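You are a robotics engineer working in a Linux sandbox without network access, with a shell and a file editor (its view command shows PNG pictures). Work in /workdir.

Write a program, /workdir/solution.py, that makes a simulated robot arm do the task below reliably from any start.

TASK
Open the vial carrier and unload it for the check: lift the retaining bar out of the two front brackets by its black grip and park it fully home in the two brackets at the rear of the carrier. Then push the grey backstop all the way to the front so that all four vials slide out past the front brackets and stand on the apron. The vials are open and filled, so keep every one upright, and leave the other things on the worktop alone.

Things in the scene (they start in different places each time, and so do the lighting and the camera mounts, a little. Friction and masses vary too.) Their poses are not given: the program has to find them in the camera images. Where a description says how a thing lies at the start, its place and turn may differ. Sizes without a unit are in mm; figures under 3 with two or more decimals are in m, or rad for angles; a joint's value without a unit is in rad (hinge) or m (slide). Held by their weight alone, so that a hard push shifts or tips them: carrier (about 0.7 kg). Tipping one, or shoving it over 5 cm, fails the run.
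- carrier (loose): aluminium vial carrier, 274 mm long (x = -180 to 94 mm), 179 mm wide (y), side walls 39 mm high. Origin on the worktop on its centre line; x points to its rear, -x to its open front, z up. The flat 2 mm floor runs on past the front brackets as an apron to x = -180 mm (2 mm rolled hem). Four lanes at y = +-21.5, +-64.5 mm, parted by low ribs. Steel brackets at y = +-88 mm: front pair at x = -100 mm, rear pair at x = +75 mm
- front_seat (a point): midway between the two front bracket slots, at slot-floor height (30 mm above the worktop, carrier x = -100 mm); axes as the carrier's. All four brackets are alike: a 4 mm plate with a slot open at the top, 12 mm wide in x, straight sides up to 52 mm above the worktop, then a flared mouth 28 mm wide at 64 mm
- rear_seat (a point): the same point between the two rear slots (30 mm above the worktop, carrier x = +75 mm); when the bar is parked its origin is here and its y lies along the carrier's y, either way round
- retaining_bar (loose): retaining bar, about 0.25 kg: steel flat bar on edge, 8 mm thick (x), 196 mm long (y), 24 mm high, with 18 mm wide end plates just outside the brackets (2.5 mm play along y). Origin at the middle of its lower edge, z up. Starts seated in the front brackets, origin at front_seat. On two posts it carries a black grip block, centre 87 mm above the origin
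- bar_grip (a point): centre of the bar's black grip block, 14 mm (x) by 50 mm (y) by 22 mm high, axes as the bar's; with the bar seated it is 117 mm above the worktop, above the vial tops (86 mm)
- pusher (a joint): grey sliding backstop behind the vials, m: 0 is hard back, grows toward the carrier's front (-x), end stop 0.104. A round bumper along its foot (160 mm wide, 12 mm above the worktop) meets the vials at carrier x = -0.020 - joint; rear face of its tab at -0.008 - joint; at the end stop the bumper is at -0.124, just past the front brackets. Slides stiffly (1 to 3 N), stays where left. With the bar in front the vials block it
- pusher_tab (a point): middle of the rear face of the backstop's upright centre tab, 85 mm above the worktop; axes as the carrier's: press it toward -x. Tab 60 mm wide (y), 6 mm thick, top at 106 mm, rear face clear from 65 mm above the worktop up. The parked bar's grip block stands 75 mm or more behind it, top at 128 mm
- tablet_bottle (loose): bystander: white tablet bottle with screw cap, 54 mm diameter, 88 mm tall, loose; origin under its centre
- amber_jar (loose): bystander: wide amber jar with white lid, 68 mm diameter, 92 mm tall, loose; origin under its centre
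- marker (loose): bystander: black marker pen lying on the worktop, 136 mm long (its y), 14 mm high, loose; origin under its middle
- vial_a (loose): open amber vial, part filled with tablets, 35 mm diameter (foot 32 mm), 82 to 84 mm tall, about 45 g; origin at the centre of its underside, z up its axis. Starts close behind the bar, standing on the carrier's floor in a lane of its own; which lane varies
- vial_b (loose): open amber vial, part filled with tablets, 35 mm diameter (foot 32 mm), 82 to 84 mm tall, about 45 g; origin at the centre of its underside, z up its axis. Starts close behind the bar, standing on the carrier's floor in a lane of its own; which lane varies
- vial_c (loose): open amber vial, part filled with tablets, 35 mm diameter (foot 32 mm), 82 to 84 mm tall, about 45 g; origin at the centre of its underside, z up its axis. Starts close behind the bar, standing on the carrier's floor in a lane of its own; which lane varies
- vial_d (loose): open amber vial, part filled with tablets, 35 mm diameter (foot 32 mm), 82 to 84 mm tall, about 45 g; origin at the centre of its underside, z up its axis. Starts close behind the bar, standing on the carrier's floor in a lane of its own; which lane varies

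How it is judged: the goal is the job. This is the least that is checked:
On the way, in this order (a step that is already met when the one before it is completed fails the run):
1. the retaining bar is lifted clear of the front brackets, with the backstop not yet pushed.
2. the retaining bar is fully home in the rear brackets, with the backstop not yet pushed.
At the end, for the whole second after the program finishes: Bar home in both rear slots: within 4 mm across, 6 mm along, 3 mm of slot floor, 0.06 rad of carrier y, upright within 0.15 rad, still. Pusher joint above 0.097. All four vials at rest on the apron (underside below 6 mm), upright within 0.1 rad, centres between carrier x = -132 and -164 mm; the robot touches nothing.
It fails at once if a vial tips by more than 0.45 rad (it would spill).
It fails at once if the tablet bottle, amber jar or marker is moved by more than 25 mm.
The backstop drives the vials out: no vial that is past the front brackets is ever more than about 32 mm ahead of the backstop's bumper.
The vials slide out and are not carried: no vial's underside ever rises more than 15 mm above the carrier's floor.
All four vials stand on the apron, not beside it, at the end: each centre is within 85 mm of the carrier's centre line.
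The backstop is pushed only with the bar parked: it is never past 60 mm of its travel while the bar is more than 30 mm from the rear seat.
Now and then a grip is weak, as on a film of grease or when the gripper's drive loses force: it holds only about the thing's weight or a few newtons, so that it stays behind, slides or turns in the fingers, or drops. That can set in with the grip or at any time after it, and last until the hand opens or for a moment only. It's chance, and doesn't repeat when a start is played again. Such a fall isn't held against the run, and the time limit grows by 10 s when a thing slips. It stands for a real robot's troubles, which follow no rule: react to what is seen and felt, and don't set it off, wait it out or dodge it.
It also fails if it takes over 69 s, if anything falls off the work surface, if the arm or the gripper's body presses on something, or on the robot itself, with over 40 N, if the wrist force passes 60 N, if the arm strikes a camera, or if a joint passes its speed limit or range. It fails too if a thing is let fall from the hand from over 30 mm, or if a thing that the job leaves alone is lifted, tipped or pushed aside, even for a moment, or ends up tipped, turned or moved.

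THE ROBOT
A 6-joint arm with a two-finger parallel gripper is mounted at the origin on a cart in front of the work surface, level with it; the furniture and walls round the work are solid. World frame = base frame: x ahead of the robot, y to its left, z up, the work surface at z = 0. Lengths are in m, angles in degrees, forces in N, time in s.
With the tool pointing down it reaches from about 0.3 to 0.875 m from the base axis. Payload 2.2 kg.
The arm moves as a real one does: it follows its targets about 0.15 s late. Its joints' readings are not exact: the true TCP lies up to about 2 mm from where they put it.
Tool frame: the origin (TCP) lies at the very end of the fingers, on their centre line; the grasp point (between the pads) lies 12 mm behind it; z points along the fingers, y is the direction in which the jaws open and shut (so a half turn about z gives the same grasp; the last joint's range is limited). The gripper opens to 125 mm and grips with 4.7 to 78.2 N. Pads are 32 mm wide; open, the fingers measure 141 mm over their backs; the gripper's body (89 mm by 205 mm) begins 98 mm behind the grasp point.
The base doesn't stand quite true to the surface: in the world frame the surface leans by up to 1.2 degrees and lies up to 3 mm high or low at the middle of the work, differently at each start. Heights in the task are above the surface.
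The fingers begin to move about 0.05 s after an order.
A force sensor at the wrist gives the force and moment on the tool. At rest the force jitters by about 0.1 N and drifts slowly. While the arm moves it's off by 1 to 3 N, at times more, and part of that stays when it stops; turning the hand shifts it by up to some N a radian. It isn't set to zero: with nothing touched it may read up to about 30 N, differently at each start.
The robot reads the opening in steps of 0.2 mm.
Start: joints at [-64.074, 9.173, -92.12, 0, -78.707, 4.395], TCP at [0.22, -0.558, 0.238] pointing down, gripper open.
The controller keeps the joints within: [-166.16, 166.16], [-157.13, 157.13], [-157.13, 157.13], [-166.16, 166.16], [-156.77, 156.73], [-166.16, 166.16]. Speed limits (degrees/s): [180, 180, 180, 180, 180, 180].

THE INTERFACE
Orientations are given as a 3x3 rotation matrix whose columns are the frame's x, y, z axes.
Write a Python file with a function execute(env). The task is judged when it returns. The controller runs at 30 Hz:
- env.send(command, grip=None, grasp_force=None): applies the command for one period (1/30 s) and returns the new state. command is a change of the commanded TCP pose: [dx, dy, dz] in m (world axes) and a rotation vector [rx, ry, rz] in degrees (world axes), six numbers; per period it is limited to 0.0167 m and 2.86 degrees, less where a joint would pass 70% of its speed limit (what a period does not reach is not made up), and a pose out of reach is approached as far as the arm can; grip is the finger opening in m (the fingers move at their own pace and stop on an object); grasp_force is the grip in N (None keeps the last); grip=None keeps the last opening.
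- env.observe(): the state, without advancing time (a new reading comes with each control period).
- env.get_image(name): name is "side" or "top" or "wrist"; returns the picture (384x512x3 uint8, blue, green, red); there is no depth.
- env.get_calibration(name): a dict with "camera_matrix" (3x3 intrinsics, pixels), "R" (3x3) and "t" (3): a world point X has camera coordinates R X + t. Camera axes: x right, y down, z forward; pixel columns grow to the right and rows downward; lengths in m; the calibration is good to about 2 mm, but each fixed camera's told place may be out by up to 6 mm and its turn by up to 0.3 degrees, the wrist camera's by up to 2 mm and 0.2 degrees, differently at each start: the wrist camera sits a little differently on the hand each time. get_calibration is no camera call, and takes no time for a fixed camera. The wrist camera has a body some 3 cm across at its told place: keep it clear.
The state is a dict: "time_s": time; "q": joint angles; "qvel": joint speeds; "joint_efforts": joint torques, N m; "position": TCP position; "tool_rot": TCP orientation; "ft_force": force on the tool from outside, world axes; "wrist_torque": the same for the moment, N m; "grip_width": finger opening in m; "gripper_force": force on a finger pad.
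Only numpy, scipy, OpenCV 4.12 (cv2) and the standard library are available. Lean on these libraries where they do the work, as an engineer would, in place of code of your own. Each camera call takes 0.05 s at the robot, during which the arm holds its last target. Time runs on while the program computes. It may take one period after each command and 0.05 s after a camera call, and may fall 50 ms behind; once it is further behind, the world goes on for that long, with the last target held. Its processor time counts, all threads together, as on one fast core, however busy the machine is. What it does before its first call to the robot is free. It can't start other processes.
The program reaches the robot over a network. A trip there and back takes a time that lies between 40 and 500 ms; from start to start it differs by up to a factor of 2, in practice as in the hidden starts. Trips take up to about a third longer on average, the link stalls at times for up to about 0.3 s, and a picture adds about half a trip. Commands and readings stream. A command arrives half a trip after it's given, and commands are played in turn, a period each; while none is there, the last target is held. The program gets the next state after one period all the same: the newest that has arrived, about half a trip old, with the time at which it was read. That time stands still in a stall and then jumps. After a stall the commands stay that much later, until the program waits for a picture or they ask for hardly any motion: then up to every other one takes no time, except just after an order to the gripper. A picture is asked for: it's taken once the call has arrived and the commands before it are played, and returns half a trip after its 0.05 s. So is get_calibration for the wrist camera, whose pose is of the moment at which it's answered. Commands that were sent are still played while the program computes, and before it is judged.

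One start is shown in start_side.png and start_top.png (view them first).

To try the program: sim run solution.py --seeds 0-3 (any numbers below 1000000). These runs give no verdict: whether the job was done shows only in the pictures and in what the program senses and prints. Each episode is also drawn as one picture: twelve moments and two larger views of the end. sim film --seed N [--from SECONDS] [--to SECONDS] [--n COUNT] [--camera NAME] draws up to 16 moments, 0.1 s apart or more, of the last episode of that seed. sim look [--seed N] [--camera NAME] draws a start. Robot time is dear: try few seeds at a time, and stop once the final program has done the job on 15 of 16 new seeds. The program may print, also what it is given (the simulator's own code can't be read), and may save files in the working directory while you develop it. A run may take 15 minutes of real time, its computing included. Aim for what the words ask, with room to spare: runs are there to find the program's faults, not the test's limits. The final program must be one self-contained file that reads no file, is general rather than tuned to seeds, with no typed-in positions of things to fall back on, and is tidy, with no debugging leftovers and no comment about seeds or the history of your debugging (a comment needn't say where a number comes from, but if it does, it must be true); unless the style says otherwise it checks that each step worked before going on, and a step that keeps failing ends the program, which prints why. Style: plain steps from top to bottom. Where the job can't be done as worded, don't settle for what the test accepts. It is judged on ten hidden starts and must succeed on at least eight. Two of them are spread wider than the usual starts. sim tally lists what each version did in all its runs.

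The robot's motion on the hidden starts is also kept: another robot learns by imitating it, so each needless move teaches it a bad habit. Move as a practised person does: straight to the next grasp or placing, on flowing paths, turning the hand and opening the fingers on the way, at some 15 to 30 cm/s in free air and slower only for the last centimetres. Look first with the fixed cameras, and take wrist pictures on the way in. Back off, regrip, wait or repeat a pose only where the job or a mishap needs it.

View /workdir/start_side.png

View /workdir/start_top.png

```bash
cd /workdir; ls -la; sim --help; sim run --help; sim look --help; sim film --help; nproc; python3 -V
```

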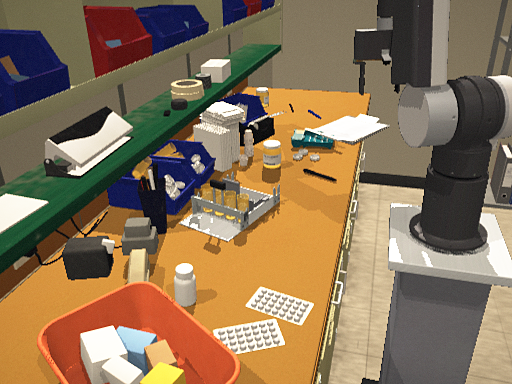

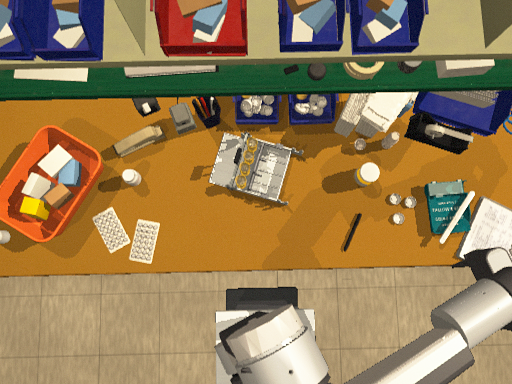

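```text
total 704
drwxr-xr-x  3 agent agent   4096 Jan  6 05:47 .
drwxr-xr-x 23 root  root    4096 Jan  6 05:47 ..
drwxr-xr-x  2 agent agent   4096 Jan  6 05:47 pics
-rw-r--r--  1 agent agent 349567 Jan  1  1970 start_side.png
-rw-r--r--  1 agent agent 355732 Jan  1  1970 start_top.png
usage: sim [-h] {run,look,film,tally} ...

positional arguments:
  {run,look,film,tally}

options:
  -h, --help            show this help message and exit
usage: sim run [-h] [--seeds SEEDS] [--film] program

positional arguments:
  program

options:
  -h, --help     show this help message and exit
  --seeds SEEDS
  --film
usage: sim look [-h] [--seed SEED] [--camera CAMERA]

options:
  -h, --help       show this help message and exit
  --seed SEED
  --camera CAMERA
usage: sim film [-h] [--seed SEED] [--from START] [--to STOP] [--n N]
                [--camera CAMERA]

options:
  -h, --help       show this help message and exit
  --seed SEED
  --from START
  --to STOP
  --n N
  --camera CAMERA
4
Python 3.13.15
```

```bash
cd /workdir; for s in 0 1 2 3 4 5 6 7; do sim look --seed $s --camera top; done; sim look --seed 0 --camera wrist; sim look --seed 0; ls pics; sim tally
```

```text
picture: /workdir/pics/look_1.png
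picture: /workdir/pics/look_2.png
picture: /workdir/pics/look_3.png
picture: /workdir/pics/look_4.png
picture: /workdir/pics/look_5.png
picture: /workdir/pics/look_6.png
picture: /workdir/pics/look_7.png
picture: /workdir/pics/look_8.png
picture: /workdir/pics/look_9.png
picture: /workdir/pics/look_10.png
look_1.png
look_10.png
look_2.png
look_3.png
look_4.png
look_5.png
look_6.png
look_7.png
look_8.png
look_9.png
no runs yet
```

```bash
cd /workdir; python3 -c "
import cv2,numpy as np
I=[cv2.imread(f'pics/look_{i}.png') for i in range(1,11)]
print([i.shape for i in I])
I=[cv2.resize(i,(512,384)) for i in I[:9]]
cv2.imwrite('m.png',np.vstack([np.hstack(I[k*3:k*3+3]) for k in range(3)]))
"
```

View /workdir/m.png

```text
[(384, 512, 3), (384, 512, 3), (384, 512, 3), (384, 512, 3), (384, 512, 3), (384, 512, 3), (384, 512, 3), (384, 512, 3), (384, 512, 3), (384, 512, 3)]
```

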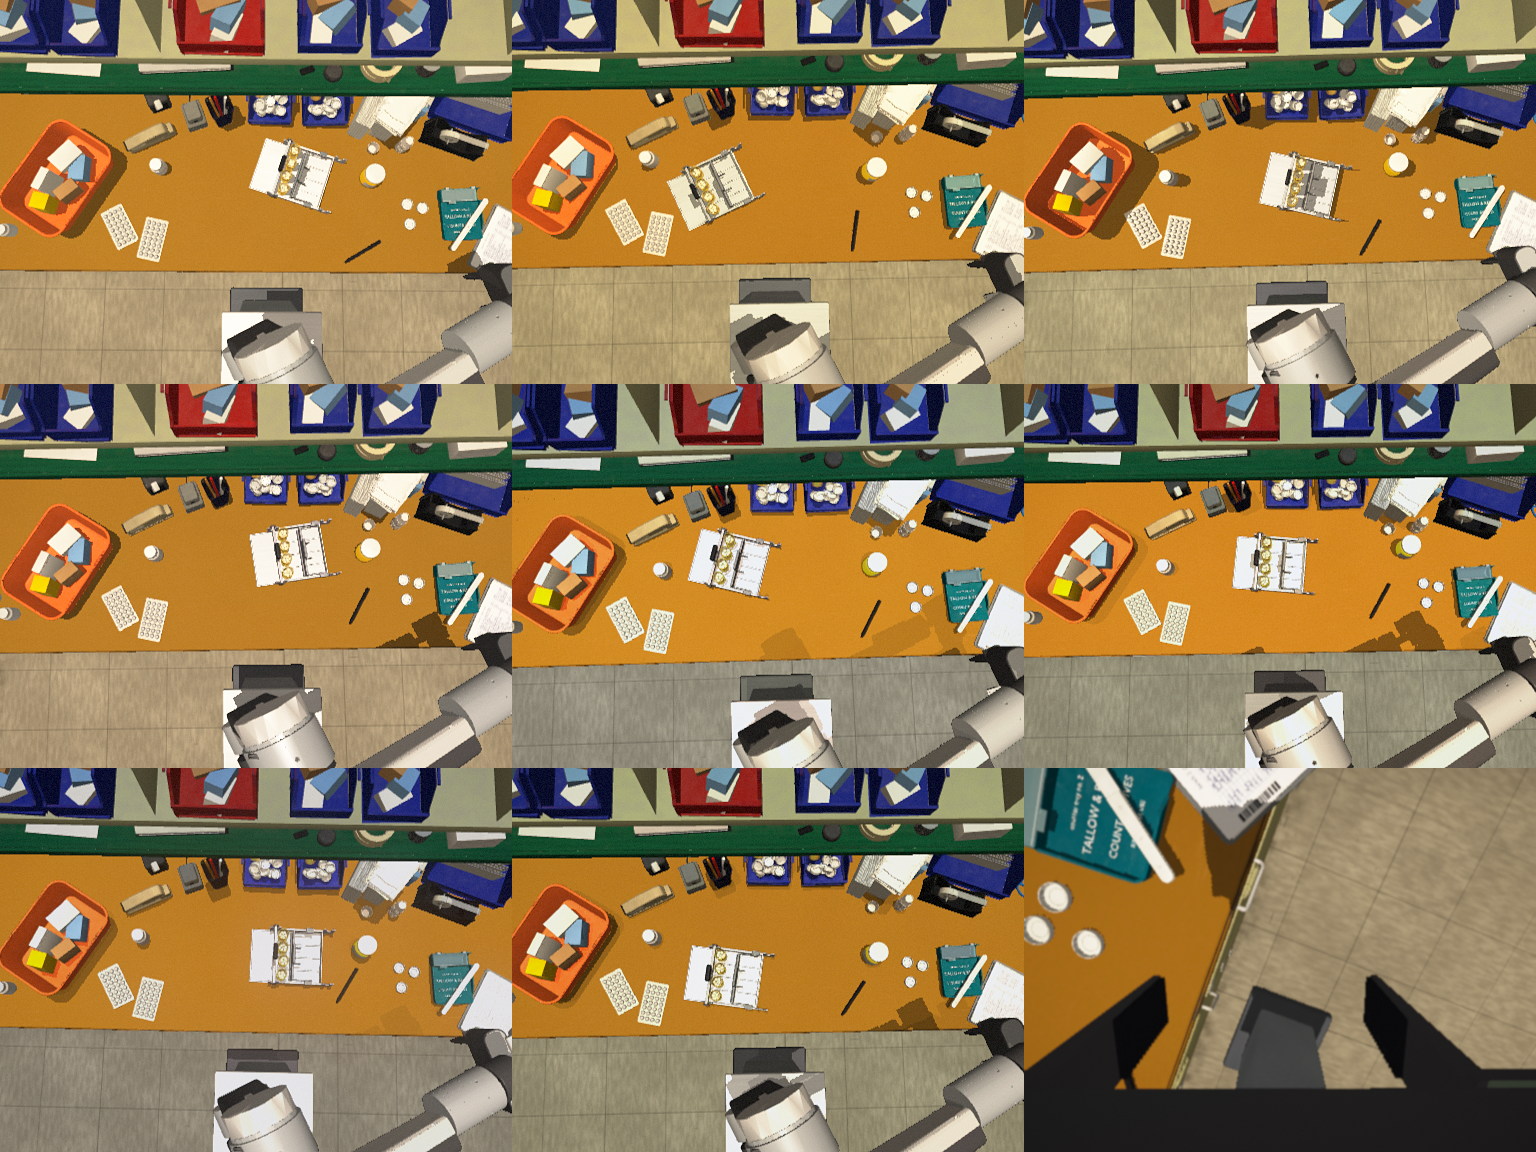

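```bash
cd /workdir; mkdir -p d; cat > p0.py <<'E'
import numpy as np, cv2, pickle, time
def execute(env):
    np.set_printoptions(precision=4,suppress=True)
    s=env.observe(); print(s)
    D={'s':s}
    for n in ['top','side','wrist']:
        c=env.get_calibration(n); im=env.get_image(n); D[n]=(im,c)
        print(n,c, -np.array(c['R']).T@c['t'], env.observe()['time_s'])
    c=D['wrist'][1]; R=np.array(s['tool_rot'])
    print(R.T@np.array(c['R']).T, R.T@(-np.array(c['R']).T@c['t']-s['position']))
    pickle.dump(D,open('d/p0_%d.pk'%(time.time()*10%1e6),'wb'))
E
sim run p0.py --seeds 0-1; ls d
```

```text
seed 0: ran (1.77 s)
  peaks (forces smoothed over 0.04 s; joint_speed as a share of its limit): {'wrist_N': 0.12, 'joint_speed': 0.0}
  printed:
    {'time_s': 0.0, 'q': array([-64.0682,   9.1742, -92.7107,   0.1403, -78.7151,   4.392 ]), 'qvel': array([ 0.0839, -0.0178, -0.1776, -0.0489, -0.1232,  0.0033]), 'joint_efforts': array([ -0.2529, -43.5885,  30.2853,  -1.8589,  -0.0974,   0.0075]), 'position': array([ 0.2188, -0.553 ,  0.2329]), 'tool_rot': array([[ 0.3667, -0.9303, -0.0024],
           [-0.9303, -0.3667,  0.0105],
           [-0.0106, -0.0016, -0.9999]]), 'ft_force': array([  3.7797,   7.3101, -12.2474]), 'wrist_torque': array([ 0.2322, -0.0125,  0.0652]), 'gripper_force': 0.0, 'grip_width': 0.12509499999999998}
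    top {'camera_matrix': array([[455.3152,   0.    , 257.369 ],
           [  0.    , 455.3152, 189.1025],
           [  0.    ,   0.    ,   1.    ]]), 'R': array([[ 0.0026, -1.    , -0.0091],
           [-0.9901, -0.0013, -0.1402],
           [ 0.1401,  0.0094, -0.9901]]), 't': array([0.0465, 0.5449, 1.4368])} [0.338  0.0337 1.4993] 0.1167
    side {'camera_matrix': array([[455.3827,   0.    , 256.3552],
           [  0.    , 455.3827, 189.0829],
           [  0.    ,   0.    ,   1.    ]]), 'R': array([[-0.9611, -0.2758, -0.0154],
           [-0.1063,  0.421 , -0.9008],
           [ 0.2549, -0.8641, -0.434 ]]), 't': array([0.5038, 0.1337, 1.2595])} [0.1773 1.171  0.6749] 0.25
    wrist {'camera_matrix': array([[341.8417,   0.    , 254.568 ],
           [  0.    , 341.8417, 187.0503],
           [  0.    ,   0.    ,   1.    ]]), 'R': array([[-0.9304, -0.3667, -0.0012],
           [-0.3551,  0.9002,  0.2521],
           [-0.0913,  0.235 , -0.9677]]), 't': array([-0.0082,  0.5435,  0.5939])} [ 0.2396 -0.6318  0.4377] 0.45
    [[-0.     -0.9703 -0.2418]
     [ 1.     -0.0001  0.0004]
     [-0.0004 -0.2418  0.9703]] [ 0.0788  0.0093 -0.2057]
seed 1: ran (1.92 s)
  peaks (forces smoothed over 0.04 s; joint_speed as a share of its limit): {'wrist_N': 0.11, 'joint_speed': 0.0}
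  printed:
    {'time_s': 0.0, 'q': array([-64.0802,   9.1753, -92.7113,   0.1275, -78.7139,   4.395 ]), 'qvel': array([-0.0348,  0.0498, -0.1436, -0.0135,  0.0979,  0.1044]), 'joint_efforts': array([  0.5753, -43.7919,  30.2447,  -1.7138,  -0.0892,   0.0178]), 'position': array([ 0.2186, -0.553 ,  0.2329]), 'tool_rot': array([[ 0.3665, -0.9304, -0.0026],
           [-0.9304, -0.3665,  0.0104],
           [-0.0106, -0.0014, -0.9999]]), 'ft_force': array([ 1.1012, -6.9365, -3.1573]), 'wrist_torque': array([0.0242, 0.0047, 0.0118]), 'gripper_force': 0.0, 'grip_width': 0.12509499999999998}
    top {'camera_matrix': array([[455.3152,   0.    , 257.369 ],
           [  0.    , 455.3152, 189.1025],
           [  0.    ,   0.    ,   1.    ]]), 'R': array([[-0.0191, -0.9998,  0.0051],
           [-0.9947,  0.0185, -0.1015],
           [ 0.1013, -0.007 , -0.9948]]), 't': array([0.0406, 0.511 , 1.4507])} [0.362  0.0413 1.4948] 0.1333
    side {'camera_matrix': array([[455.3827,   0.    , 256.3552],
           [  0.    , 455.3827, 189.0829],
           [  0.    ,   0.    ,   1.    ]]), 'R': array([[-0.9657, -0.2595,  0.0095],
           [-0.1237,  0.4274, -0.8956],
           [ 0.2284, -0.866 , -0.4448]]), 't': array([0.4997, 0.1342, 1.2838])} [0.206  1.1841 0.6866] 0.3167
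    wrist {'camera_matrix': array([[341.8417,   0.    , 254.568 ],
           [  0.    , 341.8417, 187.0503],
           [  0.    ,   0.    ,   1.    ]]), 'R': array([[-0.9304, -0.3665, -0.001 ],
           [-0.3549,  0.9003,  0.252 ],
           [-0.0915,  0.2349, -0.9677]]), 't': array([-0.0084,  0.5435,  0.5939])} [ 0.2394 -0.6319  0.4377] 0.5833
    [[-0.     -0.9703 -0.2418]
     [ 1.     -0.0001  0.0004]
     [-0.0004 -0.2418  0.9703]] [ 0.0788  0.0093 -0.2057]
2 run
p0_145243.pk
p0_145246.pk
```

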